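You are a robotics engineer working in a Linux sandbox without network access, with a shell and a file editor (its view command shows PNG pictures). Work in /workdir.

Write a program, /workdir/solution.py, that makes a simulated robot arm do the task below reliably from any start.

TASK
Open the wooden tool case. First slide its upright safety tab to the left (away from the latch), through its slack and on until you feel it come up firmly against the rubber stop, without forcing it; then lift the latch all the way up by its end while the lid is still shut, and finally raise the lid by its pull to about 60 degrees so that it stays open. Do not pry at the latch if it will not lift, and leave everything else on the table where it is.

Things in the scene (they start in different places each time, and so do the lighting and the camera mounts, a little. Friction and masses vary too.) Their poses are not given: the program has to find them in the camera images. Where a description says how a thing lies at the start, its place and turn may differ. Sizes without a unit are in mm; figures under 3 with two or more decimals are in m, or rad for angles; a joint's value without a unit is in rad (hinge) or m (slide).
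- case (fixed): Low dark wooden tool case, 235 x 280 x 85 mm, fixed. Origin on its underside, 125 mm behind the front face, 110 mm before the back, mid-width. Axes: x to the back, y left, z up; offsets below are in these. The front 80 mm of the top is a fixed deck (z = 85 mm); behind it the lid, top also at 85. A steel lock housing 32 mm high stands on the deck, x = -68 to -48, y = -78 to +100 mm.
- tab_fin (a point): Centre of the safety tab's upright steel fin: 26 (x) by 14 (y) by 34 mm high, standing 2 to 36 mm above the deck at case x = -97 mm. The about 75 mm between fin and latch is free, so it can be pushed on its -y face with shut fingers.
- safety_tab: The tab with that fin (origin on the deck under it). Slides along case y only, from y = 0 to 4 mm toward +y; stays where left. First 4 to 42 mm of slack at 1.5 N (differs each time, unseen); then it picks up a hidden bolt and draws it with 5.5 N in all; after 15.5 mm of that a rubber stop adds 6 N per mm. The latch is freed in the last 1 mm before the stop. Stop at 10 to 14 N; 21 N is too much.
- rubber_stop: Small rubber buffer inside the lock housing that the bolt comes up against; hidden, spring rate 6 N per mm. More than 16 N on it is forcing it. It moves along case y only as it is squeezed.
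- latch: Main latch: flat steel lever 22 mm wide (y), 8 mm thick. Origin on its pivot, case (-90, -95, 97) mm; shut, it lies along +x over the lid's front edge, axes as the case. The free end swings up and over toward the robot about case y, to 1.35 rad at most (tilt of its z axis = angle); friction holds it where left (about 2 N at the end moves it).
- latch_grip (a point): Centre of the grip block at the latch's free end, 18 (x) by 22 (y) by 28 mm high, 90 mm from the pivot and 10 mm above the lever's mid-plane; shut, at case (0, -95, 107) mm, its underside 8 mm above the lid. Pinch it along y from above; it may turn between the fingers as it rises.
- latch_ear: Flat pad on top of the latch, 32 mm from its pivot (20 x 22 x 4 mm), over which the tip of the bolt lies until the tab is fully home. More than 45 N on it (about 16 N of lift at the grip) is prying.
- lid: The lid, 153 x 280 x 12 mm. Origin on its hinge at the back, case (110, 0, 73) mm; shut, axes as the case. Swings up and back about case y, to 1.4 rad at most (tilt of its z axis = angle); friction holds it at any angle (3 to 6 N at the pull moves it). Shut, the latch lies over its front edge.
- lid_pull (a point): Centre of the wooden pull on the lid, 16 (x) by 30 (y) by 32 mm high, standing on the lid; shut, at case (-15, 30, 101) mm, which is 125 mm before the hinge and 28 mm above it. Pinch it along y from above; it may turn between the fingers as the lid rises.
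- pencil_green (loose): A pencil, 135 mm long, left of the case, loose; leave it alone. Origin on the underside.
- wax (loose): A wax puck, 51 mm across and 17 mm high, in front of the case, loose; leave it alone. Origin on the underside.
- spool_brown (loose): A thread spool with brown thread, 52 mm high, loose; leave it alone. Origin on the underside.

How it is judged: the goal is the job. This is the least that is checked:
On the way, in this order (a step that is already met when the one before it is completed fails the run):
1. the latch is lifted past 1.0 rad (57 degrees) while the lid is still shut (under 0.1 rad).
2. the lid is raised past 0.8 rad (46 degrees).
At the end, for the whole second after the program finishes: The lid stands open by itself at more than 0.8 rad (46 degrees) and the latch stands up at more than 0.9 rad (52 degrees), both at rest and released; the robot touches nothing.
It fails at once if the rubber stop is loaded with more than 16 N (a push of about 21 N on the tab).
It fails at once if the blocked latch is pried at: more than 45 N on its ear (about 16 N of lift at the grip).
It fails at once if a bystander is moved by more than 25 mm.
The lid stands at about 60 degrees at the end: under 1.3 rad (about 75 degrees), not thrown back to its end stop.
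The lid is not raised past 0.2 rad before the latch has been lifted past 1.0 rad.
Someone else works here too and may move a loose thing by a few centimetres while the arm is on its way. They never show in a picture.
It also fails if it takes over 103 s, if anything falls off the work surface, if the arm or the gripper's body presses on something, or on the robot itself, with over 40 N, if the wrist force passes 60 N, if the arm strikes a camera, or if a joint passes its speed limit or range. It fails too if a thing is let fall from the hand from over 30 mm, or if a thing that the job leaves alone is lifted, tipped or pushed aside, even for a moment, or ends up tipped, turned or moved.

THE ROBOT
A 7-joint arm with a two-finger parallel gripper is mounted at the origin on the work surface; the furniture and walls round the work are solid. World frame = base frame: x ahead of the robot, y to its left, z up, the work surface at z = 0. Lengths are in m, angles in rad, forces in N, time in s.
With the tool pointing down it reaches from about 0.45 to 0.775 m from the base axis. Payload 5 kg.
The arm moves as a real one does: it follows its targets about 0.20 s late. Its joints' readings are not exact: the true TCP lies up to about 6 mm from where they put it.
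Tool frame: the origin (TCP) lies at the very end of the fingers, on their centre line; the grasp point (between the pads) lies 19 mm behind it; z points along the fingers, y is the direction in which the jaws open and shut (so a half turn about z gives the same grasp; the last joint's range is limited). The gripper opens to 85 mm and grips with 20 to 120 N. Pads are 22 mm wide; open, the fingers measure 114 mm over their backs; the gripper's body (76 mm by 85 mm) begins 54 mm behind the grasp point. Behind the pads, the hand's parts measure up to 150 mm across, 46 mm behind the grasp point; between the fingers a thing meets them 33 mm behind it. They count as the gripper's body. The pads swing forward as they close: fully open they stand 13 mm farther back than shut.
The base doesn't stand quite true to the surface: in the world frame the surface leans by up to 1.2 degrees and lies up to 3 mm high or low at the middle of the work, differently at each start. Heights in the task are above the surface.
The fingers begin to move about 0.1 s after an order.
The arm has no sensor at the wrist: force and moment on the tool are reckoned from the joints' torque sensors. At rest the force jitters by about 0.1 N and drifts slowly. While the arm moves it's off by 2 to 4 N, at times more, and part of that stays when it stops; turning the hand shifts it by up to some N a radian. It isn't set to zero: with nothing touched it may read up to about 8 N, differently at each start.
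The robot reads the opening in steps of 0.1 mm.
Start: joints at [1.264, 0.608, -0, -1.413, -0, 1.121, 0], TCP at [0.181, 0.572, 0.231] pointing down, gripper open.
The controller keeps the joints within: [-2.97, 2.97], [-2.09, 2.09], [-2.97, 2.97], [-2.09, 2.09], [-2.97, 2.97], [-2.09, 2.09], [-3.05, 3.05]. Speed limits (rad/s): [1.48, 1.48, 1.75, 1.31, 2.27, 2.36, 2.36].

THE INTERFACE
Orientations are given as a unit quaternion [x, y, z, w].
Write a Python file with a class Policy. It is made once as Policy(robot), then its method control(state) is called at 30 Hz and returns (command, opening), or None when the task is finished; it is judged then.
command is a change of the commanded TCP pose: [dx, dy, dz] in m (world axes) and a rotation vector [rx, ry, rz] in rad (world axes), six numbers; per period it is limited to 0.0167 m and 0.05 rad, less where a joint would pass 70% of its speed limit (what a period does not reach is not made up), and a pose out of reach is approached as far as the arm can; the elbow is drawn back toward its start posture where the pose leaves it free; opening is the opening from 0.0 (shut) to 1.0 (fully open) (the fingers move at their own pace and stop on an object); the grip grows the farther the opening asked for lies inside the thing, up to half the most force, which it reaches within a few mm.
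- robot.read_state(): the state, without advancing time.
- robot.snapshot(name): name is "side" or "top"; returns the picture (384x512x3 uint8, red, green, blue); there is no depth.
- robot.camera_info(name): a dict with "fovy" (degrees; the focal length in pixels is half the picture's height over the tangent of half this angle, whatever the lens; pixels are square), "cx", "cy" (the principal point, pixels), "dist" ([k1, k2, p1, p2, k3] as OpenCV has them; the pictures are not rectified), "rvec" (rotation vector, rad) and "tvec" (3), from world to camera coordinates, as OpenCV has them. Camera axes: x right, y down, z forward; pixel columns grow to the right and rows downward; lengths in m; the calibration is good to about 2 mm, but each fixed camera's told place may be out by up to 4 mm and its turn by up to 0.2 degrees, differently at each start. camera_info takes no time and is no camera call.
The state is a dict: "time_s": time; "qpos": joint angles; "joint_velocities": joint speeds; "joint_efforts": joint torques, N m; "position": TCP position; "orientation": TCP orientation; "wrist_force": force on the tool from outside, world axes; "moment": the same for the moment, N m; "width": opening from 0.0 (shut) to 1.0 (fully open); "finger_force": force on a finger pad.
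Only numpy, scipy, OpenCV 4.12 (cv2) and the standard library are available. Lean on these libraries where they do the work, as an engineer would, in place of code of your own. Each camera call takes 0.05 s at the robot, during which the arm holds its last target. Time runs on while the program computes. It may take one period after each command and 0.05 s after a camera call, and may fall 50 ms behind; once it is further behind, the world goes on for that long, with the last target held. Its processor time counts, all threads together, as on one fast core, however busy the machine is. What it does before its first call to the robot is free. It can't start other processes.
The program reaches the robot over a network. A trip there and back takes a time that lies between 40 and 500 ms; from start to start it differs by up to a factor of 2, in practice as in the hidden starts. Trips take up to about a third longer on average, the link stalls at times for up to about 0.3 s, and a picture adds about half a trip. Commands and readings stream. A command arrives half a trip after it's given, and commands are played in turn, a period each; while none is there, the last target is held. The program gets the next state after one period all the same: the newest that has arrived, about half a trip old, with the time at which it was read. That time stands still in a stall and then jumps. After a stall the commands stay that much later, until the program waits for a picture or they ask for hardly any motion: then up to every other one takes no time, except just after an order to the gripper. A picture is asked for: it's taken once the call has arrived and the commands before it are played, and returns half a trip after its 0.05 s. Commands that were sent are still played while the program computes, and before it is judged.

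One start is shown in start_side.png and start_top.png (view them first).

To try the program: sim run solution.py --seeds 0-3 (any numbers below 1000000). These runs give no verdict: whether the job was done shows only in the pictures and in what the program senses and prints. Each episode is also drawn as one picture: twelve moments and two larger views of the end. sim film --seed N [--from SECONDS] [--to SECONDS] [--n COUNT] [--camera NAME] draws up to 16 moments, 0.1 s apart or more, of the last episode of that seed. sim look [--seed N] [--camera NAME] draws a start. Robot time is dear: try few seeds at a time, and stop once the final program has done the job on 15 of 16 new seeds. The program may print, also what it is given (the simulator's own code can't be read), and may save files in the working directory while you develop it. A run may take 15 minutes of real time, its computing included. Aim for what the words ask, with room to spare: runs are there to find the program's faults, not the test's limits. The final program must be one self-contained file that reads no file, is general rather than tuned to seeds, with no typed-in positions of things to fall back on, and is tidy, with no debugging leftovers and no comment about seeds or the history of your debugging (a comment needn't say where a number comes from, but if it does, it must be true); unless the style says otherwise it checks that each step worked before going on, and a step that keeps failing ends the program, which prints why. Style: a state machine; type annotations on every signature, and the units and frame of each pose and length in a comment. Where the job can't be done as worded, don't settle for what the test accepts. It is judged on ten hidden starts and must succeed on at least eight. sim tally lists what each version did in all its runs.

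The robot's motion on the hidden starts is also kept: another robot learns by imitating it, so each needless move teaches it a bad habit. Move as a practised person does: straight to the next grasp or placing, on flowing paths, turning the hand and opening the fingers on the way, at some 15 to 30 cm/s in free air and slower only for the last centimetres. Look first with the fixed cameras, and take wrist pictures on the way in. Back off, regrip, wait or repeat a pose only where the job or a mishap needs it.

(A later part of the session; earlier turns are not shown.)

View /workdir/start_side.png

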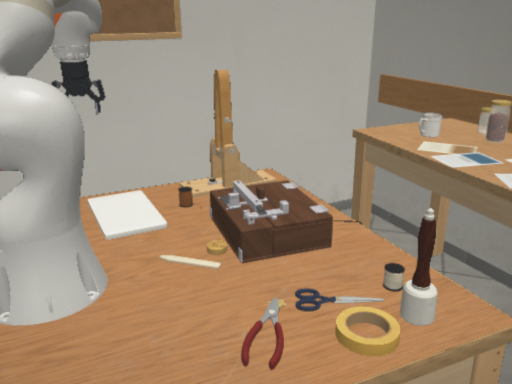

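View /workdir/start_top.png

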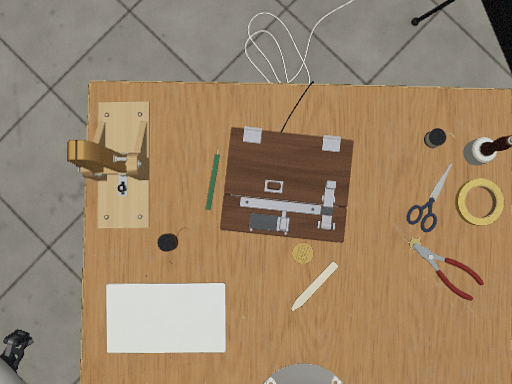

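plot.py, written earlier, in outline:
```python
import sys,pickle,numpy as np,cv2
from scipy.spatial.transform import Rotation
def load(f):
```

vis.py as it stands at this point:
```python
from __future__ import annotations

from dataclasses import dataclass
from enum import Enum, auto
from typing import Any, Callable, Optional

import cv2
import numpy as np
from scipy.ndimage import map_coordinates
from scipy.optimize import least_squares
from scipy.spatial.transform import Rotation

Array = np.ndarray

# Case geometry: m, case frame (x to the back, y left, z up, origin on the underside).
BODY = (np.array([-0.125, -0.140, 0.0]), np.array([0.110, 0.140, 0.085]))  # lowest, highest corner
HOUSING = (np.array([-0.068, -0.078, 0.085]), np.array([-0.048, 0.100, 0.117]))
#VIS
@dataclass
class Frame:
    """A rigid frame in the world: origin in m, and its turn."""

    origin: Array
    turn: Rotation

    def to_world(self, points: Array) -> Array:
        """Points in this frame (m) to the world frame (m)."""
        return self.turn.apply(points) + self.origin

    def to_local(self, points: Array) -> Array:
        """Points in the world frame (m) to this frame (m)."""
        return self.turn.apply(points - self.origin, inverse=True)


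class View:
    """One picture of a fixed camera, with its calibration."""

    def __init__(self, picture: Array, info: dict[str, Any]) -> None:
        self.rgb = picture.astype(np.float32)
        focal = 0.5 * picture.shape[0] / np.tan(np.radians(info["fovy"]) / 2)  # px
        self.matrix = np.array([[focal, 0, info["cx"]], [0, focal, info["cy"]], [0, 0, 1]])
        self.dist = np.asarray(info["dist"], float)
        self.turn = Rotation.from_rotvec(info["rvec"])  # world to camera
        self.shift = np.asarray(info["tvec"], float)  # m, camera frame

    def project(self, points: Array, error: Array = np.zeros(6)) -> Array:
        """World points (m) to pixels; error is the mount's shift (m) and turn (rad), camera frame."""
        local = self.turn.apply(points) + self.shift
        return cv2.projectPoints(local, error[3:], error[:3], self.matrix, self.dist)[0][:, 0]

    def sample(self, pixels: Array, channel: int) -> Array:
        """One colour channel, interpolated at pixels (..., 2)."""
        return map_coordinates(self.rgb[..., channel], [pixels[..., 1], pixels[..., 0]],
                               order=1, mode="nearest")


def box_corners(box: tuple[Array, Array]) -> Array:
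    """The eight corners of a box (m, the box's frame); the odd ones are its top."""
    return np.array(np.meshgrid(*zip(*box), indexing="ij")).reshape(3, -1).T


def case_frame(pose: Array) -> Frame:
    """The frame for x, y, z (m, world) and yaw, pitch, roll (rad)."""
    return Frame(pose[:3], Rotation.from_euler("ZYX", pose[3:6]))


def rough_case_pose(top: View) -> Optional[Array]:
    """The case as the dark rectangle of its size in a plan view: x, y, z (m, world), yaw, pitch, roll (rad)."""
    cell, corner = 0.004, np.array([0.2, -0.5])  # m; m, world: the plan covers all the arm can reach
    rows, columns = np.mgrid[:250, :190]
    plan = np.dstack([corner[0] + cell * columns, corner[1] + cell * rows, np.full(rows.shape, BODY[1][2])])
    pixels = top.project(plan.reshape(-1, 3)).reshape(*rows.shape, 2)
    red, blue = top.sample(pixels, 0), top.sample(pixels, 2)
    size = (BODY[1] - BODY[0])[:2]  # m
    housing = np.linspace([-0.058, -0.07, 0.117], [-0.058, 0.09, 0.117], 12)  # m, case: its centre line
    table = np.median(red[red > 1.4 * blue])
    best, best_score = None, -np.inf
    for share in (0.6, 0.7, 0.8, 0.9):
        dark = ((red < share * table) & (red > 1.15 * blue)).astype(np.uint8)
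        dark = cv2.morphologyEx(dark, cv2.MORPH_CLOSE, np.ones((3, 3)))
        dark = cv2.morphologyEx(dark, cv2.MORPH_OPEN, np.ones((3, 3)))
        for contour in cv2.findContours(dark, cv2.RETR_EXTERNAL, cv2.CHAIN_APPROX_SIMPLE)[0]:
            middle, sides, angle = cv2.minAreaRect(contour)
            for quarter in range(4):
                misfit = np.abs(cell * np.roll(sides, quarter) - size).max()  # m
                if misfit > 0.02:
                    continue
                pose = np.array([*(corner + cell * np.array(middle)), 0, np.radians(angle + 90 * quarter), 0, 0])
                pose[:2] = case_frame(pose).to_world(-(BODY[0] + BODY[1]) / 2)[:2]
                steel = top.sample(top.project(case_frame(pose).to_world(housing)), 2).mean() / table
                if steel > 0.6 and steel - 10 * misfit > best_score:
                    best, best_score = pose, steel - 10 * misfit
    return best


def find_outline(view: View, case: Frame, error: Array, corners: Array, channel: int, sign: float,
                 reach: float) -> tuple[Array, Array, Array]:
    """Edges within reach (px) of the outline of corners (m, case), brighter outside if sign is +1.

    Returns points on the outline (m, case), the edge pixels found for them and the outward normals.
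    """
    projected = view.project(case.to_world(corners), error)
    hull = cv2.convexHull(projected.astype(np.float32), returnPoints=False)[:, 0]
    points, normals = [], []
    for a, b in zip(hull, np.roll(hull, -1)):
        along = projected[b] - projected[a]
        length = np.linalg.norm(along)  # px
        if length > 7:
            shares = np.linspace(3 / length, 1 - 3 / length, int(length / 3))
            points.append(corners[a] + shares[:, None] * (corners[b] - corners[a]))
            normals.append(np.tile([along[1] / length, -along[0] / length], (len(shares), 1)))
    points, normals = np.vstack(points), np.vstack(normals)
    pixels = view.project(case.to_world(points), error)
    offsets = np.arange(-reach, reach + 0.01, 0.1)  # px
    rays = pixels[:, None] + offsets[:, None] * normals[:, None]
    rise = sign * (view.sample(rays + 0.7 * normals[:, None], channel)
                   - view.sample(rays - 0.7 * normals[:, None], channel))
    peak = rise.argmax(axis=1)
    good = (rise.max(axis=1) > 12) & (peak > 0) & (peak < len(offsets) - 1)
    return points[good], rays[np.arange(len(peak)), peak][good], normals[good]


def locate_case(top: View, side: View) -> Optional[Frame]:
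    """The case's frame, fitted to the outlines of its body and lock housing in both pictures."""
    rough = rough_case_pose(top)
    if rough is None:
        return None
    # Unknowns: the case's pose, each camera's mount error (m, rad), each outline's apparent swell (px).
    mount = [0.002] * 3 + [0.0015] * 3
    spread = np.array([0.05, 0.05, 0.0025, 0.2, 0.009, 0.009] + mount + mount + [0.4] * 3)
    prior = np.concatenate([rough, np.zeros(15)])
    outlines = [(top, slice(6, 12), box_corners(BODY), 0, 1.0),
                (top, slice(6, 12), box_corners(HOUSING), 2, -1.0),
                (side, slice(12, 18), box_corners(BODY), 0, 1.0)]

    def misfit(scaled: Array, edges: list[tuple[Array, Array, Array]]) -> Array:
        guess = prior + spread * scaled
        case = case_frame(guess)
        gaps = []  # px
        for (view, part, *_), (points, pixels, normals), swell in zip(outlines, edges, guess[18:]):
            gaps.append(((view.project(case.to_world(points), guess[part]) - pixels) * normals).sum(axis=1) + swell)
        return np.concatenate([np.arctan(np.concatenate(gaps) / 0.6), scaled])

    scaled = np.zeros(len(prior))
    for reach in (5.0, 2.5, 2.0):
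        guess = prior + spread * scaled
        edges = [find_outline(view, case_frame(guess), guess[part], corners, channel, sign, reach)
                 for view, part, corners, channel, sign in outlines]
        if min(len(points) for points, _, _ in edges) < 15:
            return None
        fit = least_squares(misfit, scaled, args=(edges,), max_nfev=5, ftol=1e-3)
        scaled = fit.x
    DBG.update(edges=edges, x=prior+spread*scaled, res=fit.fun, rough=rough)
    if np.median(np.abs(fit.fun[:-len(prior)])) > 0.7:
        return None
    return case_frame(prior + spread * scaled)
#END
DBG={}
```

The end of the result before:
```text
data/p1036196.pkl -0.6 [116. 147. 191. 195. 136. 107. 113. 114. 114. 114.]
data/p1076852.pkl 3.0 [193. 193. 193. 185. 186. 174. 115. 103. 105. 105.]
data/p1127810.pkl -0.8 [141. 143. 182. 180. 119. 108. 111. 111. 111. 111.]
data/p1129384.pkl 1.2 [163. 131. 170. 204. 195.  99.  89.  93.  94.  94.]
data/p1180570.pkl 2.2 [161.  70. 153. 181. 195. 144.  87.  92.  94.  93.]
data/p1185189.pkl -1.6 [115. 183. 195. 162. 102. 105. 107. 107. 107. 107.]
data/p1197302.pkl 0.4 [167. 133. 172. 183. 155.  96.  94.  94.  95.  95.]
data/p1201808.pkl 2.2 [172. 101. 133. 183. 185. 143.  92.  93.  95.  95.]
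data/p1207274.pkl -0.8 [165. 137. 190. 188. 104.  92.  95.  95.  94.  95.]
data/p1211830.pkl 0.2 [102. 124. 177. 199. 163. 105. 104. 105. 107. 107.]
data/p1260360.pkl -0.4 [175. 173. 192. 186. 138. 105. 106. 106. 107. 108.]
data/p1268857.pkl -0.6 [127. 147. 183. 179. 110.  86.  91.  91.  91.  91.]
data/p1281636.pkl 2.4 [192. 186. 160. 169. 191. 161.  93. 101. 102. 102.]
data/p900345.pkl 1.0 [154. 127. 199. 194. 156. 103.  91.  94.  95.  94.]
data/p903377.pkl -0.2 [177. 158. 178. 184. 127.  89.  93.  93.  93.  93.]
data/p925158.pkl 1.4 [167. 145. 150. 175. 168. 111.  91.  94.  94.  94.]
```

```bash
cd /workdir; cat > head.txt <<'E'
"""Open the tool case: push the safety tab home, lift the latch, raise the lid.

Units are m, rad, N and s unless a comment says otherwise. The world frame is the robot's base frame.
The case frame has its origin on the case's underside, x to the back, y to the left and z up. The hand
points down throughout, with its jaws along case y, and all motion is planned in the case frame.
"""
from __future__ import annotations

from dataclasses import dataclass
from enum import Enum, auto
from typing import Any, Callable, Generator, Optional

import cv2
import numpy as np
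from scipy.interpolate import BSpline
from scipy.ndimage import map_coordinates
from scipy.optimize import least_squares
from scipy.spatial.transform import Rotation

Array = np.ndarray
Command = tuple[Array, float]  # TCP change (m and rad, world axes), opening (0 to 1)

# The case. Boxes are given by their lowest and highest corner.
BODY = (np.array([-0.125, -0.140, 0.0]), np.array([0.110, 0.140, 0.085]))  # m, case
HOUSING = (np.array([-0.068, -0.078, 0.085]), np.array([-0.048, 0.100, 0.117]))  # m, case
LID_BOARD = (np.array([-0.043, -0.140, 0.073]), np.array([0.110, 0.140, 0.085]))  # m, case, lid shut

# The robot.
PERIOD = 1 / 30  # s
FULL_OPENING = 0.085  # m
ARM_STIFFNESS = 16000.0  # N/m, sideways at the TCP
FREE_SPEED = 0.27  # m/s
SPEED_UP, SLOW_DOWN = 0.7, 0.35  # m/s^2
BUMP_FORCE = 25.0  # N: more than this on the hand is a collision
CLEAR_HEIGHT = 0.165  # m, case z: the fingertips pass over the shut case

# Pushing the tab.
PUSH_START = np.array([-0.100, -0.032, 0.101])  # m, case: TCP beside the fin, clear of the housing
FOOT_TO_TCP = 0.034  # m, case y: from the left edge of the tab's foot to the TCP as it meets the fin
FIN_SEARCH = 0.012  # m: how far past its expected place the fin is sought
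PUSH_SPEED = 0.022  # m/s
BOLT_STROKE = 0.0155  # m
LONGEST_PUSH = 0.042 + BOLT_STROKE + 0.005  # m
STOP_STIFFNESS = 4800.0  # N/m: rubber stop and finger in series
TOUCH_FORCE, BOLT_FORCE, HOME_FORCE, AIM_FORCE = 0.7, 3.5, 11.2, 12.3  # N on the tab

# Pinching.
PINCH_GAP = 0.010  # m on each side on the way in
PRY_FORCE = 8.0  # N of lift: the latch is blocked
END_STOP_FORCE = 5.0  # N over the latch's own drag: it is all the way up
LID_ANGLE = np.radians(60)
MOST_TRIES = 3


@dataclass(frozen=True)
class Lever:
    """A part that is pinched along case y and swung about case y; it turns between the pads."""

    name: str
    pivot: Array  # m, case, level in y with the grip
    grip: Array  # m, case: the point about which it turns between the pads, lever shut
    sense: float  # +1 if it opens about +y, -1 if about -y
    width: float  # m, along case y
    light: float  # m: opening at which the pads hold it with about 6 N
    firm: float  # m: opening at which they hold it with about 15 N

    def turn(self, angle: float) -> Rotation:
        """Its turn in the case frame when open by angle (rad)."""
        return Rotation.from_rotvec([0, self.sense * angle, 0])

    def tcp(self, angle: float) -> Array:
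        """Where the TCP holds it (m, case) when open by angle (rad)."""
        return self.pivot + self.turn(angle).apply(self.grip - self.pivot) - [0, 0, 0.004]

    def heading(self, angle: float) -> Array:
        """The unit direction (case) in which the grip travels as it opens."""
        along = np.cross([0, self.sense, 0], self.turn(angle).apply(self.grip - self.pivot))
        return along / np.linalg.norm(along)

    @property
    def radius(self) -> float:
        """From pivot to grip, m."""
        return float(np.linalg.norm(self.grip - self.pivot))


LATCH = Lever("latch", np.array([-0.090, -0.095, 0.097]), np.array([0.0, -0.095, 0.104]),
              -1.0, 0.022, 0.0216, 0.0213)
LID = Lever("lid", np.array([0.110, 0.030, 0.073]), np.array([-0.015, 0.030, 0.104]),
            1.0, 0.030, 0.0295, 0.0290)


# ---------------------------------------------------------------- seeing

E
cat > tail.txt <<'E'


def locate_tab(top: View, case: Frame, error: Array) -> float:
    """The left edge of the tab's bright foot on its dark track (m, case y)."""
    x, y = np.meshgrid(np.linspace(-0.106, -0.088, 7), np.arange(0.009, 0.022, 0.0002))  # m, case
    points = np.column_stack([x.ravel(), y.ravel(), np.full(x.size, 0.090)])
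    profile = top.sample(top.project(case.to_world(points), error), 2).reshape(x.shape).mean(axis=1)
    return float(y[7 + np.argmax(profile[:-14] - profile[14:]), 0])


def lid_angle(side: View, case: Frame) -> float:
    """The lid's angle (rad): the one whose outline has the most dark-to-bright edges along it."""
    def support(angle: float) -> int:
        corners = LID.pivot + LID.turn(angle).apply(box_corners(LID_BOARD) - LID.pivot)
        points, _, _ = find_outline(side, case, np.zeros(6), corners, 0, 1.0, 1.5)
        return int((points[:, 2] > HOUSING[1][2]).sum())

    angles = np.arange(0.3, 1.41, 0.015)
    counts = np.array([support(angle) for angle in angles])
    return float(angles[counts >= 0.9 * counts.max()].mean())


# ---------------------------------------------------------------- acting

class Step(Enum):
    """The states of the job."""

    LOOK = auto()
    REACH_TAB = auto()
    PUSH_TAB = auto()
    REACH_LATCH = auto()
    LIFT_LATCH = auto()
    REACH_PULL = auto()
    RAISE_LID = auto()
    CHECK_LID = auto()
    LET_GO = auto()
    DONE = auto()


Motion = Generator[Command, None, None]
StepRun = Generator[Command, None, Step]


class Setback(Exception):
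    """A step did not work; the job may be taken up again at the step named."""

    def __init__(self, reason: str, resume: Step) -> None:
        super().__init__(reason)
        self.resume = resume


class Policy:
    """A state machine: each step yields one command a period and returns the step that follows."""

    def __init__(self, robot: Any) -> None:
        self.robot = robot
        self.steps: dict[Step, Callable[[], StepRun]] = {
            Step.LOOK: self.look, Step.REACH_TAB: self.reach_tab, Step.PUSH_TAB: self.push_tab,
            Step.REACH_LATCH: self.reach_latch, Step.LIFT_LATCH: self.lift_latch,
            Step.REACH_PULL: self.reach_pull, Step.RAISE_LID: self.raise_lid,
            Step.CHECK_LID: self.check_lid, Step.LET_GO: self.let_go}
        self.step = Step.LOOK
        self.running = self.look()
        self.resume = Step.DONE  # where to go on after LET_GO
        self.failures = dict.fromkeys(Step, 0)
        self.state: dict[str, Any] = {}
        self.case = Frame(np.zeros(3), Rotation.identity())  # set by look
        self.target = np.zeros(3)  # m, case: the commanded TCP
        self.attitude = Rotation.identity()  # world: the commanded hand
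        self.opening = FULL_OPENING  # m, commanded
        self.force_zero = np.zeros(3)  # N, world: the force read with nothing touched
        self.fin_y = 0.0  # m, case: where the pictures say the TCP meets the fin
        self.push_from = PUSH_START.copy()  # m, case
        self.side_error: Optional[float] = None  # m, case y: where things are felt, less where they are seen
        self.angles = {LATCH.name: 0.0, LID.name: 0.0}  # rad: how far each is taken to be open

    def control(self, state: dict[str, Any]) -> Optional[Command]:
        self.state = state
        while self.step is not Step.DONE:
            try:
                return next(self.running)
            except StopIteration as finished:
                self.enter(finished.value)
            except Setback as setback:
                self.failures[self.step] += 1
                give_up = self.failures[self.step] >= MOST_TRIES or setback.resume is Step.DONE
                print(f"{self.step.name}: {setback}; {'giving up' if give_up else 'trying again'}")
                self.resume = Step.DONE if give_up else setback.resume
                self.enter(self.resume if self.step in (Step.LOOK, Step.CHECK_LID) else Step.LET_GO)
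        return None

    def enter(self, step: Step) -> None:
        self.step = step
        if step is not Step.DONE:
            self.running = self.steps[step]()

    # Readings. They are some tenths of a second behind the commands.

    def position(self) -> Array:
        """The TCP (m, case)."""
        return self.case.to_local(self.state["position"])

    def force(self) -> Array:
        """The force on the hand (N, case axes); good to a few N."""
        return self.case.turn.apply(self.state["wrist_force"] - self.force_zero, inverse=True)

    def at_rest(self) -> bool:
        return bool(np.abs(self.state["joint_velocities"]).max() < 0.012)

    # Motions.

    def move(self, target: Array, attitude: Optional[Rotation] = None) -> Command:
        """One period's command toward a TCP target (m, case) and hand attitude (world)."""
        attitude = self.attitude if attitude is None else attitude
        change = np.concatenate([self.case.turn.apply(target - self.target),
                                 (attitude * self.attitude.inv()).as_rotvec()])
        self.target, self.attitude = np.array(target), attitude
        return change, self.opening / FULL_OPENING

    def hold(self, until: Callable[[], bool], longest: float = 2.0) -> Motion:
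        """Keep the target until the readings say so, or for longest (s)."""
        for _ in range(round(longest / PERIOD)):
            if until():
                return
            yield self.move(self.target)

    def glide(self, way: list[Array], end_speed: float = 0.0, attitude: Optional[Rotation] = None,
              on_way: Callable[[float], None] = lambda left: None) -> Motion:
        """Follow a spline shaped by way (m, case) to its last point; on_way is told the length left (m)."""
        points = np.vstack([self.target, *way])
        degree = min(3, len(way))
        knots = np.pad(np.linspace(0, 1, len(points) - degree + 1), degree, mode="edge")
        path = BSpline(knots, points, degree)(np.linspace(0, 1, 200))
        lengths = np.append(0, np.cumsum(np.linalg.norm(np.diff(path, axis=0), axis=1)))  # m
        start = self.attitude
        turn = np.zeros(3) if attitude is None else (attitude * start.inv()).as_rotvec()  # rad, world
        done = speed = 0.0  # m, m/s
        while done < lengths[-1]:
            left = lengths[-1] - done
            speed = min(FREE_SPEED, speed + SPEED_UP * PERIOD, np.sqrt(end_speed ** 2 + 2 * SLOW_DOWN * left))
            done = min(lengths[-1], done + speed * PERIOD)
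            on_way(lengths[-1] - done)
            if self.step is not Step.LET_GO and done > 0.08 and np.linalg.norm(self.force()) > BUMP_FORCE:
                raise Setback("the hand ran into something", Step.DONE)
            share = 0.5 - 0.5 * np.cos(np.pi * min(1.0, done / (0.85 * lengths[-1])))
            yield self.move(np.array([np.interp(done, lengths, axis) for axis in path.T]),
                            Rotation.from_rotvec(share * turn) * start)

    def pinch(self, lever: Lever, way: list[Array], opening: float) -> Motion:
        """Come down on a lever along way (m, case), close to opening (m) and centre the hand on it."""
        def set_jaws(left: float) -> None:
            if left < 0.10:
                self.opening = lever.width + 2 * np.interp(left, [0.002, 0.02], [0.003, PINCH_GAP])

        goal = lever.tcp(self.angles[lever.name]) + [0, self.side_error, 0]
        yield from self.glide([*way, goal + [0, 0, 0.06], goal + [0, 0, 0.035], goal], on_way=set_jaws)
        while self.opening > opening:
            self.opening = max(opening, self.opening - 0.018 * PERIOD)
            yield self.move(self.target)
        yield from self.hold(lambda: self.state["width"] * FULL_OPENING < lever.width + 0.0002 and self.at_rest())
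        if self.state["finger_force"] < 2 or abs(self.state["width"] * FULL_OPENING - lever.width) > 0.002:
            raise Setback(f"the {lever.name} is not between the pads", self.step)
        # An off-centre pinch bends arm and finger; the arm's part of that shows in the joint readings.
        shift = 1.55 * (self.position()[1] - self.target[1])  # m, case y
        self.side_error += shift
        yield self.move(self.target + [0, shift, 0])
        if abs(shift) > 0.001:
            yield from self.hold(lambda: abs(self.position()[1] - self.target[1]) < 0.0003, 1.0)

    def swing(self, lever: Lever, angle: float) -> Command:
        """One period's command that takes the pinched lever to angle (rad)."""
        felt = self.felt_angle(lever)
        if self.state["finger_force"] < 1:
            self.angles[lever.name] = max(0.0, felt - 0.018 / lever.radius)
            raise Setback(f"the {lever.name} slipped from the pads",
                          Step.REACH_LATCH if lever is LATCH else Step.REACH_PULL)
        if np.linalg.norm(self.force()) > 1.5 * BUMP_FORCE:
            raise Setback(f"the {lever.name} is jammed", Step.DONE)
        self.angles[lever.name] = angle
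        return self.move(lever.tcp(angle) + [0, self.side_error, 0])

    def felt_angle(self, lever: Lever) -> float:
        """How far along the lever's arc the readings put the hand (rad)."""
        centre = lever.tcp(0.0) - (lever.grip - lever.pivot)  # m, case
        shut, now = lever.grip - lever.pivot, self.position() - centre
        return float(lever.sense * np.arctan2(np.cross(shut, now)[1], shut @ now))

    def release(self, lever: Lever) -> Motion:
        """Open the fingers, and give them the moment they need to start."""
        self.opening = lever.width + 2 * PINCH_GAP
        yield from self.hold(lambda: False, 0.13)

    # Steps.

    def look(self) -> StepRun:
        top, side = (View(self.robot.snapshot(name), self.robot.camera_info(name)) for name in ("top", "side"))
        found = locate_case(top, side)
        if found is None:
            raise Setback("the case is not found in the pictures", Step.LOOK)
        self.case, top_error = found
        self.fin_y = locate_tab(top, self.case, top_error) - FOOT_TO_TCP
        self.target = self.position()
        self.attitude = Rotation.from_quat(self.state["orientation"])
        self.force_zero = np.array(self.state["wrist_force"])
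        yield self.move(self.target)
        return Step.REACH_TAB

    def reach_tab(self) -> StepRun:
        """Swing round the base, shut the fingers and curve down into the push."""
        start = self.push_from
        here, there = self.case.to_world(self.target), self.case.to_world(start)  # m, world
        way = [start + [0, 0, 0.12], start + [0, -0.004, 0.04], start + [0, -0.004, 0], start]
        if np.linalg.norm(there - here) > 0.3:
            middle = (here + there)[:2] / 2
            middle *= 1.1
            way.insert(0, self.case.to_local(np.append(middle, here[2])))
        self.opening = 0.0
        yield from self.glide(way, PUSH_SPEED, self.case.turn * Rotation.from_rotvec([np.pi, 0, 0]))
        return Step.PUSH_TAB

    def push_tab(self) -> StepRun:
        """Push until the stop is felt, never commanding past where the last reading proves it is safe.

        The push is read from the pads, which are far quieter than the wrist force. While the tab is
        slack the stop is a whole bolt stroke ahead; after that the lead is what the rubber can take.
        """
        touched: Optional[float] = None  # m, case y: first contact
        slack_until = self.position()[1]  # m, case y: the last place where the bolt was not drawn
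        speed = PUSH_SPEED
        for _ in range(round(15 / PERIOD)):
            y = self.position()[1]
            push = 2 * self.state["finger_force"]  # N: one pad is loaded and the reading is the mean of two
            low = self.position()[2] < PUSH_START[2] + 0.01
            if push > TOUCH_FORCE and touched is None:
                touched = y
                if self.side_error is None:
                    self.side_error = y - self.fin_y
            if not low or (push < BOLT_FORCE and y < slack_until + 0.008 and self.side_error is not None) \
                    or touched is None:
                slack_until = y
            if push > HOME_FORCE:
                break
            yield self.move(self.target)
        return Step.REACH_LATCH
E
echo
```

```bash
cd /workdir; python3 - <<'E'
t=open('tail.txt').read()
t=t[:t.index("        touched: Optional[float] = None")]+'''        fresh = self.side_error is None  # the tab has not been touched yet
        drawing_from: Optional[float] = None  # m, case y: where the bolt was first felt
        speed = PUSH_SPEED
        for _ in range(round(20 / PERIOD)):
            y = self.position()[1]
            push = 2 * self.state["finger_force"]  # N: the reading is the mean of two pads, one of them idle
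            if push > TOUCH_FORCE and self.side_error is None:
                self.side_error = y - self.fin_y
            if push > BOLT_FORCE:
                drawing_from = y if drawing_from is None else drawing_from
            elif fresh and (drawing_from is None or y < drawing_from + 0.0015):
                self.slack_until, drawing_from = y, None
            if push > TOUCH_FORCE:
                self.push_from[1] = y - 0.008
            if push > HOME_FORCE:
                if y < self.slack_until + BOLT_STROKE - 0.002:
                    raise Setback("the tab sticks short of its stop", Step.REACH_TAB)
                return Step.REACH_LATCH
            if np.linalg.norm(self.force()) > BUMP_FORCE:
                raise Setback("the hand is caught on something", Step.DONE)
            limit = self.fin_y + (FIN_SEARCH if self.side_error is None else self.side_error + LONGEST_PUSH)
            if y > limit - 0.001:
                raise Setback("the fin is not felt" if self.side_error is None else "no stop is felt", Step.DONE)
            safe = max(self.slack_until + BOLT_STROKE, y + (AIM_FORCE - push) / STOP_STIFFNESS)  # m, case y
            lead = min(limit, safe + AIM_FORCE / ARM_STIFFNESS) - self.target[1]  # m
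            speed = np.clip(9 * lead, 0, min(PUSH_SPEED, speed + SPEED_UP * PERIOD))
            yield self.move(self.target + [0, speed * PERIOD, 0])
        raise Setback("the tab does not come home", Step.REACH_TAB)

    def reach_latch(self) -> StepRun:
        """Draw back from the fin, hop over the lock housing and pinch the latch lightly."""
        way = []
        if self.target[2] < HOUSING[1][2]:
            way = [self.target + [0, -0.012, 0.005], np.append(self.target[:2] + [0, -0.022], CLEAR_HEIGHT)]
        yield from self.pinch(LATCH, way, LATCH.light)
        return Step.LIFT_LATCH

    def lift_latch(self) -> StepRun:
        """Try the latch with a pinch that would slip before it pries, then swing it to its end stop."""
        angle = start = self.angles[LATCH.name]  # rad
        rate = 0.0  # rad/s
        while self.felt_angle(LATCH) < start + 0.07:
            if -self.force() @ LATCH.heading(start) > PRY_FORCE or angle > start + 0.3:
                self.angles[LATCH.name] = start
                raise Setback("the latch will not lift", Step.REACH_TAB)
            rate = min(0.16, rate + 2.0 * PERIOD)
            angle += rate * PERIOD
            yield self.swing(LATCH, angle)
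        self.opening = LATCH.firm
        drags: list[float] = []  # N against the motion, on the upper part of the arc
        while angle < LATCH_TRAVEL + 0.25:
            felt = self.felt_angle(LATCH)
            drag = -self.force() @ LATCH.heading(felt)
            if felt > LATCH_TRAVEL - 0.1 and drags and drag > np.median(drags) + END_STOP_FORCE:
                self.angles[LATCH.name] = LATCH_TRAVEL
                yield from self.release(LATCH)
                return Step.REACH_PULL
            if LATCH_TRAVEL - 0.4 < felt < LATCH_TRAVEL - 0.05:
                drags.append(drag)
            rate = min(1.0, rate + 2.0 * PERIOD, np.sqrt(0.09 ** 2 + 3.0 * max(0.0, LATCH_TRAVEL - 0.01 - angle)))
            angle += rate * PERIOD
            yield self.swing(LATCH, angle)
        self.angles[LATCH.name] = LATCH_TRAVEL - 0.1
        raise Setback("the latch's end stop is not felt", Step.REACH_LATCH)

    def reach_pull(self) -> StepRun:
        """Leave the raised latch upward and to the back, and pinch the lid's pull."""
        way = []
        if self.target[1] < LATCH.grip[1] + 0.03:
            way = [self.target + [0.018, 0, 0.025], self.target + [0.035, 0.015, 0.04]]
        yield from self.pinch(LID, way, LID.firm)
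        return Step.RAISE_LID

    def raise_lid(self) -> StepRun:
        """Swing the lid to its angle, let go and lift the hand clear."""
        angle, rate = self.angles[LID.name], 0.0  # rad, rad/s
        goal = LID_ANGLE + LID_SLIP
        while abs(goal - angle) > 1e-6:
            left = abs(goal - angle)
            rate = min(0.8, rate + 1.5 * PERIOD, np.sqrt(2.4 * left))
            angle += np.sign(goal - angle) * min(left, rate * PERIOD)
            yield self.swing(LID, angle)
        for _ in range(round(1.5 / PERIOD)):
            if abs(self.felt_angle(LID) - goal) < 0.04:
                break
            yield self.swing(LID, goal)
        yield from self.release(LID)
        yield from self.glide([self.target + [0, 0, 0.06]])
        return Step.CHECK_LID

    def check_lid(self) -> StepRun:
        """See that the lid stands by itself at about its angle."""
        yield self.move(self.target)
        angle = lid_angle(View(self.robot.snapshot("side"), self.robot.camera_info("side")), self.case)
        if angle is None:
            raise Setback("the lid is not seen standing open", Step.CHECK_LID)
        self.angles[LID.name] = angle
        if abs(angle - LID_ANGLE) > 0.17:
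            raise Setback(f"the lid stands at {np.degrees(angle):.0f} degrees", Step.REACH_PULL)
        print(f"The case is open: the lid stands at {np.degrees(angle):.0f} degrees.")
        return Step.DONE

    def let_go(self) -> StepRun:
        """After a setback: take the load off whatever is touched and lift the hand clear."""
        way = []
        if self.opening > 0:
            self.opening = min(FULL_OPENING, self.opening + 2 * PINCH_GAP)
            yield from self.hold(lambda: self.state["finger_force"] < 0.2, 1.0)
        else:
            way.append(self.target + [0, -0.01, 0])
        clear = self.target + [0, -0.01 * len(way), max(0.05, CLEAR_HEIGHT - self.target[2])]
        yield from self.glide([*way, clear])
        yield from self.hold(self.at_rest)
        return self.resume
'''
t=t.replace("""        self.push_from = PUSH_START.copy()  # m, case
""","""        self.push_from = PUSH_START.copy()  # m, case: follows the tab
        self.slack_until = PUSH_START[1]  # m, case y: the last TCP reading with the bolt not yet drawn
""")
t=t.replace("""        while self.opening > opening:
            self.opening = max(opening, self.opening - 0.018 * PERIOD)
""","""        while self.opening > opening:
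            self.opening = max(opening, self.opening - 0.018 * PERIOD)
            if self.state["finger_force"] == 0:
                self.force_zero += 0.3 * (self.state["wrist_force"] - self.force_zero)
""")
t=t.replace('''def lid_angle(side: View, case: Frame) -> float:''','''def lid_angle(side: View, case: Frame) -> Optional[float]:''')
t=t.replace('''    return float(angles[counts''','''    if counts.max() < 12:
        return None
    return float(angles[counts''')
h=open('head.txt').read().replace("LID_ANGLE = np.radians(60)\n","LATCH_TRAVEL = 1.35  # rad\nLID_ANGLE = np.radians(60)  # rad\nLID_SLIP = 0.02  # rad by which the lid trails the hand\n")
v=open('vis.py').read();v=v[v.index('#VIS\n')+5:v.index('#END')]
v=''.join(l for l in v.splitlines(True) if 'DBG' not in l)
v=v.replace("-> Optional[Frame]:\n    \"\"\"The case's frame, fitted to the outlines of its body and lock housing in both pictures.\"\"\"","-> Optional[tuple[Frame, Array]]:\n    \"\"\"The case's frame, fitted to its outlines in both pictures, and the top camera's mount error.\"\"\"")
v=v.replace("    return case_frame(prior + spread * scaled)\n","    guess = prior + spread * scaled\n    return case_frame(guess), guess[6:12]\n")
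open('solution.py','w').write(h+v.rstrip('\n')+'\n'+t)
E
rm head.txt tail.txt
cat > wrap.txt <<'E'

import pickle
_P=Policy
class Rob:
    def __init__(s,r): s.r=r; s.pics=[]
    def snapshot(s,n):
        p=s.r.snapshot(n); s.pics.append((n,p,s.r.camera_info(n))); return p
    def camera_info(s,n): return s.r.camera_info(n)
class Policy(_P):
    def __init__(s,r): super().__init__(Rob(r)); s.log=[]
    def control(s,st):
        c=super().control(st)
        s.log.append(dict(st,ph=s.step.name,cmd=s.target.copy(),op=s.opening/.085,fz=s.force_zero.copy(),se=s.side_error,fin=s.fin_y,ang=dict(s.angles)))
        if c is None:
            k=int(abs(s.robot.pics[0][2]['tvec'][0])*1e7)
            pickle.dump((s.log,s.case.origin,s.case.turn.as_quat()),open('/workdir/logs/r%d.pkl'%k,'wb'))
            pickle.dump(s.robot.pics,open('/workdir/logs/pic%d.pkl'%k,'wb'))
            se=[l['se'] for l in s.log if l['se'] is not None]
            print(k,'yaw %.0f'%np.degrees(s.case.turn.as_euler('ZYX')[0]),'side',np.round(1e3*np.array(list(dict.fromkeys(se))),1),'push %.1f'%max(2*l['finger_force'] for l in s.log if l['ph']=='PUSH_TAB' or (l['ph']=='REACH_LATCH' and l['width']<.05)),'arc %.2f'%max(l['ang']['latch'] for l in s.log))
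        return c
E
cat solution.py wrap.txt > dev.py; rm logs/*; sim run dev.py --seeds 0-2;  python3 plot.py logs/r*.pkl
```

View /workdir/plot.png

```text
seed 0: ran (21.75 s, 0.12 s of it while the program computed)
  peaks (forces smoothed over 0.04 s; joint_speed as a share of its limit): {'wrist_N': 26.16, 'joint_speed': 0.49}
  printed:
    The case is open: the lid stands at 57 degrees.
    1211830 yaw -2 side [4.  3.  2.2] push 12.2 arc 1.47
seed 1: ran (21.02 s, 0.14 s of it while the program computed)
  peaks (forces smoothed over 0.04 s; joint_speed as a share of its limit): {'wrist_N': 23.89, 'joint_speed': 0.41}
  printed:
    The case is open: the lid stands at 58 degrees.
    1127810 yaw -6 side [1.3 0.9 0.1] push 11.9 arc 1.48
seed 2: ran (23.27 s, 0.12 s of it while the program computed)
  peaks (forces smoothed over 0.04 s; joint_speed as a share of its limit): {'wrist_N': 27.02, 'joint_speed': 0.39}
  printed:
    The case is open: the lid stands at 58 degrees.
    1260360 yaw -16 side [-0.4 -0.2 -1. ] push 12.1 arc 1.51
seed 0 drawn, picture: /workdir/pics/film_25_0.png
seed 1 drawn, picture: /workdir/pics/film_25_1.png
seed 2 drawn, picture: /workdir/pics/film_25_2.png
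3 run
```

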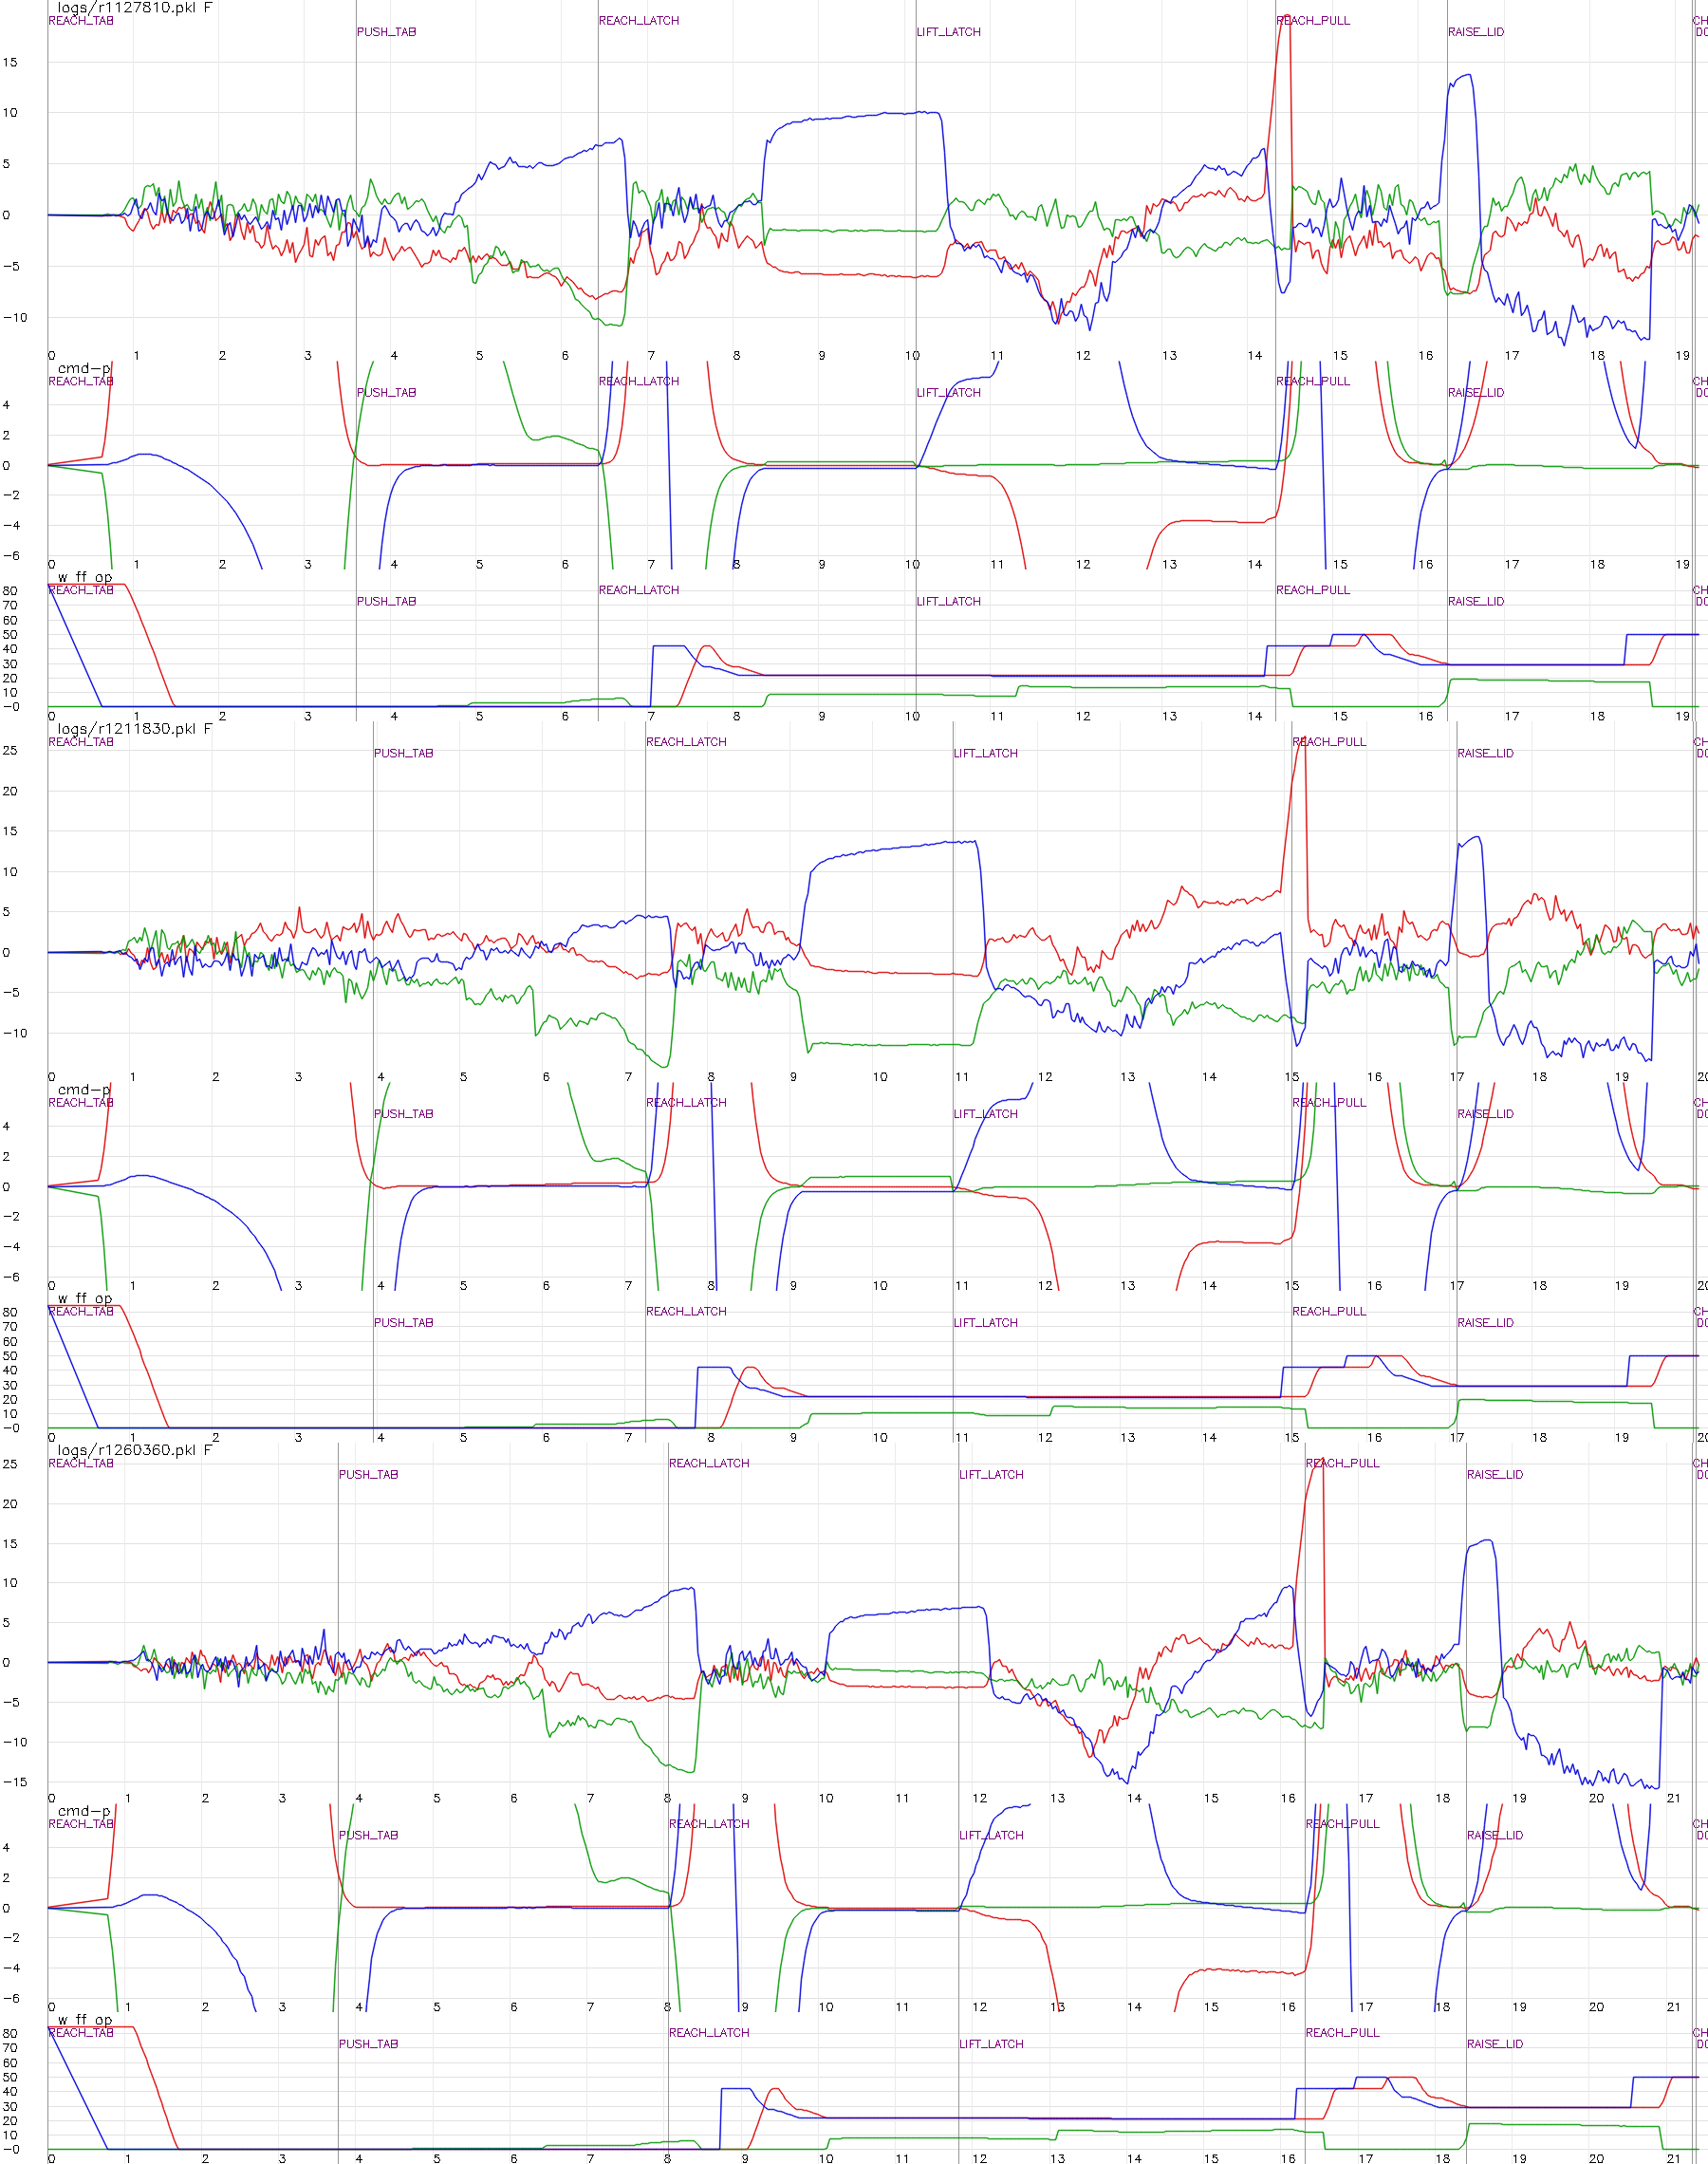

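```bash
cd /workdir; cat > t3.py <<'E'
from plot import *
import glob
np.set_printoptions(precision=2,suppress=True,linewidth=200)
for f in sorted(glob.glob('logs/r*.pkl'))[:2]:
    d=load(f);log,o,q=pickle.load(open(f,'rb'));R=Rotation.from_quat(q)
    i=np.argmax((d['ph']=='REACH_LATCH')&(d['op']<23)&(d['op']>0));k=np.argmax(d['ph']=='LIFT_LATCH')
    for j in list(range(i,i+20,2))+list(range(k,k+40,3)): print(d['ph'][j],round(d['t'][j],2),d['p'][j],(d['c']-d['p'])[j],'ff',round(d['ff'][j],2),'w',round(d['w'][j],2),round(d['op'][j],2),d['f'][j]-R.apply(log[j]['fz'],inverse=True),abs(d['qd'][j]).max().round(3))
    m=np.nonzero((d['ph']=='REACH_LATCH')|(d['ph']=='REACH_PULL'))[0]
    print([tuple(d['p'][j].round().astype(int).tolist())+(int(d['w'][j]),) for j in m[::3]])
E
python3 t3.py
```

```text
REACH_LATCH 8.03 [ -0.32 -93.52 105.06] [ 0.32 -0.21 -5.06] ff 0.0 w 28.05 22.6 [-0.51  0.5   0.5 ] 0.085
REACH_LATCH 8.1 [ -0.2  -93.63 102.69] [ 0.2  -0.1  -2.69] ff 0.0 w 26.96 21.6 [-0.4   0.36  0.45] 0.048
REACH_LATCH 8.17 [ -0.12 -93.69 101.4 ] [ 0.12 -0.05 -1.4 ] ff 0.0 w 25.74 21.6 [0.28 1.13 0.72] 0.032
REACH_LATCH 8.23 [ -0.07 -93.71 100.72] [ 0.07 -0.02 -0.72] ff 0.0 w 24.53 21.6 [-0.19  1.71  0.42] 0.028
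REACH_LATCH 8.3 [ -0.04 -93.72 100.37] [ 0.04 -0.01 -0.37] ff 0.0 w 23.31 21.6 [-0.62  0.71  0.78] 0.029
REACH_LATCH 8.37 [ -0.01 -93.79 100.21] [ 0.01  0.06 -0.21] ff 1.78 w 22.1 21.6 [-1.56 -3.39  4.69] 0.026
REACH_LATCH 8.43 [  0.01 -93.95 100.21] [-0.01  0.22 -0.21] ff 8.52 w 21.74 21.6 [-2.49 -1.77  6.4 ] 0.027
REACH_LATCH 8.5 [  0.02 -93.94 100.2 ] [-0.02  0.21 -0.2 ] ff 8.61 w 21.74 21.6 [-2.77 -1.92  7.52] 0.026
REACH_LATCH 8.57 [  0.02 -93.94 100.19] [-0.02  0.21 -0.19] ff 8.66 w 21.74 21.6 [-3.12 -1.98  7.91] 0.025
REACH_LATCH 8.63 [  0.02 -93.94 100.19] [-0.02  0.21 -0.19] ff 8.69 w 21.74 21.6 [-3.26 -1.94  8.33] 0.022
LIFT_LATCH 10.17 [  0.02 -93.95 100.21] [-0.04 -0.12 -0.01] ff 8.79 w 21.74 21.6 [-3.67 -2.04  9.54] 0.012
LIFT_LATCH 10.27 [  0.02 -93.95 100.21] [-0.16 -0.12  1.34] ff 8.8 w 21.74 21.6 [-3.59 -2.05  9.34] 0.012
LIFT_LATCH 10.37 [  0.02 -93.95 100.21] [-0.3  -0.12  2.78] ff 8.8 w 21.74 21.6 [-3.66 -2.04  9.43] 0.014
LIFT_LATCH 10.47 [ -0.02 -94.02 100.27] [-0.43 -0.05  4.16] ff 8.31 w 21.74 21.6 [-2.61 -0.45  5.56] 0.012
LIFT_LATCH 10.57 [ -0.09 -94.06 100.67] [-0.56 -0.01  5.19] ff 7.92 w 21.74 21.6 [-0.53  0.83 -2.39] 0.015
LIFT_LATCH 10.67 [ -0.25 -94.06 101.69] [-0.61 -0.01  5.6 ] ff 7.88 w 21.74 21.6 [-0.56  0.83 -3.47] 0.023
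LIFT_LATCH 10.77 [ -0.45 -94.07 102.97] [-0.66 -0.    5.75] ff 7.86 w 21.74 21.6 [-0.97  0.02 -3.89] 0.026
LIFT_LATCH 10.87 [ -0.67 -94.07 104.33] [-0.7  0.   5.8] ff 7.84 w 21.74 21.6 [-0.35  1.02 -3.51] 0.026
LIFT_LATCH 10.97 [ -0.92 -94.07 105.72] [-0.74  0.    5.83] ff 7.83 w 21.74 21.6 [-1.28  1.11 -4.63] 0.025
LIFT_LATCH 11.07 [ -1.18 -94.07 107.13] [-0.92  0.    6.42] ff 7.81 w 21.74 21.3 [-1.12  1.42 -5.14] 0.025
LIFT_LATCH 11.17 [ -1.46 -94.08 108.53] [-1.6   0.01  8.75] ff 7.8 w 21.74 21.3 [-1.78  0.51 -5.04] 0.028
LIFT_LATCH 11.27 [ -1.76 -94.08 109.94] [-2.99  0.01 12.74] ff 7.78 w 21.74 21.3 [-2.85 -0.42 -6.08] 0.029
LIFT_LATCH 11.37 [ -2.16 -94.08 111.54] [-5.33  0.01 18.07] ff 14.43 w 21.61 21.3 [-2.27 -0.12 -6.58] 0.039
LIFT_LATCH 11.47 [ -2.86 -94.08 114.06] [-8.64  0.01 23.5 ] ff 14.36 w 21.61 21.3 [-3.12 -0.66 -6.43] 0.063
[(-100, 5, 101, 0), (-100, 5, 101, 0), (-100, 5, 101, 0), (-100, 5, 101, 0), (-100, 3, 103, 0), (-99, -1, 110, 0), (-97, -8, 122, 0), (-89, -18, 137, 0), (-74, -32, 149, 0), (-56, -47, 155, 2), (-37, -63, 156, 16), (-20, -77, 152, 31), (-9, -86, 142, 41), (-4, -91, 130, 40), (-1, -93, 118, 32), (-1, -93, 109, 28), (0, -94, 104, 27), (0, -94, 101, 25), (0, -94, 101, 23), (0, -94, 100, 22), (0, -94, 100, 21), (0, -94, 100, 21), (0, -94, 100, 21), (0, -94, 100, 21), (0, -94, 100, 21), (0, -94, 100, 21), (0, -94, 100, 21), (0, -94, 100, 21), (0, -94, 100, 21), (0, -94, 100, 21), (0, -94, 100, 21), (0, -94, 100, 21), (0, -94, 100, 21), (0, -94, 100, 21), (0, -94, 100, 21), (0, -94, 100, 21), (0, -94, 100, 21), (-86, -94, 184, 21), (-86, -94, 184, 21), (-88, -94, 183, 28), (-89, -94, 184, 41), (-87, -94, 186, 42), (-82, -93, 192, 42), (-73, -88, 201, 42), (-61, -75, 206, 42), (-49, -57, 203, 42), (-39, -35, 194, 42), (-31, -14, 182, 49), (-24, 4, 169, 50), (-19, 18, 153, 50), (-17, 25, 138, 50), (-16, 29, 124, 44), (-15, 30, 113, 37), (-15, 31, 106, 35), (-15, 31, 102, 34), (-15, 31, 101, 32), (-15, 31, 100, 30)]
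REACH_LATCH 8.88 [ -0.3  -90.83 104.55] [ 0.3  -0.2  -4.55] ff 0.0 w 28.05 22.6 [-0.03  0.36 -0.24] 0.082
REACH_LATCH 8.95 [ -0.19 -90.93 102.41] [ 0.19 -0.1  -2.41] ff 0.0 w 26.96 21.6 [-0.79 -0.83  0.33] 0.063
REACH_LATCH 9.02 [ -0.11 -90.98 101.25] [ 0.11 -0.05 -1.25] ff 0.0 w 25.74 21.6 [-1.12 -1.35  0.45] 0.06
REACH_LATCH 9.08 [ -0.07 -91.01 100.64] [ 0.07 -0.02 -0.64] ff 0.0 w 24.53 21.6 [-1.48 -1.81  0.53] 0.056
REACH_LATCH 9.15 [ -0.01 -91.12 100.36] [ 0.01  0.09 -0.36] ff 1.93 w 23.31 21.6 [-1.99 -5.31  4.19] 0.051
REACH_LATCH 9.22 [  0.04 -91.48 100.32] [-0.04  0.45 -0.32] ff 3.88 w 22.22 21.6 [-3.23 -9.57  8.24] 0.048
REACH_LATCH 9.28 [  0.05 -91.65 100.33] [-0.05  0.63 -0.33] ff 10.25 w 21.86 21.6 [-3.93 -8.33 11.08] 0.051
REACH_LATCH 9.35 [  0.05 -91.65 100.33] [-0.05  0.63 -0.33] ff 10.32 w 21.86 21.6 [-4.08 -8.33 11.89] 0.05
REACH_LATCH 9.42 [  0.05 -91.66 100.32] [-0.05  0.63 -0.32] ff 10.37 w 21.86 21.6 [-4.32 -8.31 12.25] 0.047
REACH_LATCH 9.48 [  0.05 -91.66 100.32] [-0.05  0.63 -0.32] ff 10.41 w 21.86 21.6 [-4.38 -8.32 12.58] 0.045
LIFT_LATCH 11.02 [  0.05 -91.67 100.36] [-0.07 -0.35 -0.16] ff 10.56 w 21.86 21.6 [-5.   -8.52 14.55] 0.027
LIFT_LATCH 11.12 [  0.05 -91.67 100.36] [-0.18 -0.35  1.2 ] ff 10.57 w 21.86 21.6 [-5.16 -8.57 14.68] 0.025
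LIFT_LATCH 11.22 [  0.05 -91.68 100.36] [-0.33 -0.34  2.63] ff 10.56 w 21.86 21.6 [-5.25 -8.37 14.56] 0.026
LIFT_LATCH 11.32 [  0.01 -91.86 100.42] [-0.46 -0.16  4.01] ff 9.76 w 21.86 21.6 [-4.68 -4.6  11.12] 0.026
LIFT_LATCH 11.42 [ -0.06 -91.94 100.75] [-0.59 -0.07  5.11] ff 9.01 w 21.74 21.6 [-0.62 -2.78 -2.03] 0.025
LIFT_LATCH 11.52 [ -0.22 -91.96 101.71] [-0.64 -0.06  5.58] ff 8.89 w 21.74 21.6 [-0.71 -1.49 -3.46] 0.024
LIFT_LATCH 11.62 [ -0.42 -91.98 102.98] [-0.69 -0.04  5.74] ff 8.83 w 21.74 21.6 [-1.05 -0.39 -3.14] 0.026
LIFT_LATCH 11.72 [ -0.64 -91.98 104.34] [-0.73 -0.03  5.79] ff 8.8 w 21.74 21.6 [-0.07 -0.53 -3.46] 0.025
LIFT_LATCH 11.82 [ -0.88 -91.99 105.73] [-0.77 -0.03  5.81] ff 8.78 w 21.74 21.6 [-0.34 -0.37 -4.31] 0.029
LIFT_LATCH 11.92 [ -1.14 -91.99 107.14] [-0.96 -0.03  6.41] ff 8.77 w 21.74 21.3 [ 0.53 -0.23 -4.5 ] 0.027
LIFT_LATCH 12.02 [ -1.42 -91.99 108.55] [-1.64 -0.03  8.73] ff 8.75 w 21.74 21.3 [-0.48 -1.67 -5.48] 0.028
LIFT_LATCH 12.12 [ -1.71 -91.99 109.96] [-3.03 -0.02 12.72] ff 8.74 w 21.74 21.3 [-0.52 -0.66 -4.9 ] 0.029
LIFT_LATCH 12.22 [ -2.11 -91.99 111.56] [-5.38 -0.03 18.05] ff 15.17 w 21.61 21.3 [-1.76 -0.57 -7.  ] 0.039
LIFT_LATCH 12.32 [ -2.8  -91.99 114.09] [-8.7  -0.03 23.48] ff 15.11 w 21.61 21.3 [-3.12  0.67 -6.52] 0.068
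[(-100, 18, 101, 0), (-100, 18, 101, 0), (-100, 18, 101, 0), (-100, 18, 101, 0), (-100, 16, 103, 0), (-99, 11, 110, 0), (-97, 4, 122, 0), (-89, -6, 137, 0), (-75, -21, 149, 0), (-58, -38, 155, 2), (-40, -54, 157, 16), (-23, -70, 154, 31), (-11, -81, 145, 41), (-4, -87, 132, 41), (-2, -89, 120, 34), (-1, -90, 111, 28), (0, -91, 105, 28), (0, -91, 102, 26), (0, -91, 101, 24), (0, -91, 100, 22), (0, -92, 100, 21), (0, -92, 100, 21), (0, -92, 100, 21), (0, -92, 100, 21), (0, -92, 100, 21), (0, -92, 100, 21), (0, -92, 100, 21), (0, -92, 100, 21), (0, -92, 100, 21), (0, -92, 100, 21), (0, -92, 100, 21), (0, -92, 100, 21), (0, -92, 100, 21), (0, -92, 100, 21), (0, -92, 100, 21), (0, -92, 100, 21), (0, -92, 100, 21), (0, -92, 100, 21), (-85, -92, 184, 21), (-86, -92, 184, 24), (-88, -92, 183, 38), (-87, -92, 185, 42), (-83, -92, 190, 42), (-75, -89, 198, 42), (-64, -79, 205, 42), (-52, -61, 204, 42), (-42, -40, 197, 42), (-33, -19, 186, 48), (-26, 1, 173, 50), (-20, 16, 158, 50), (-17, 26, 143, 50), (-16, 30, 128, 46), (-15, 32, 116, 39), (-15, 33, 108, 36), (-15, 33, 103, 34), (-15, 33, 101, 33), (-15, 33, 100, 31), (-15, 32, 100, 29)]
```

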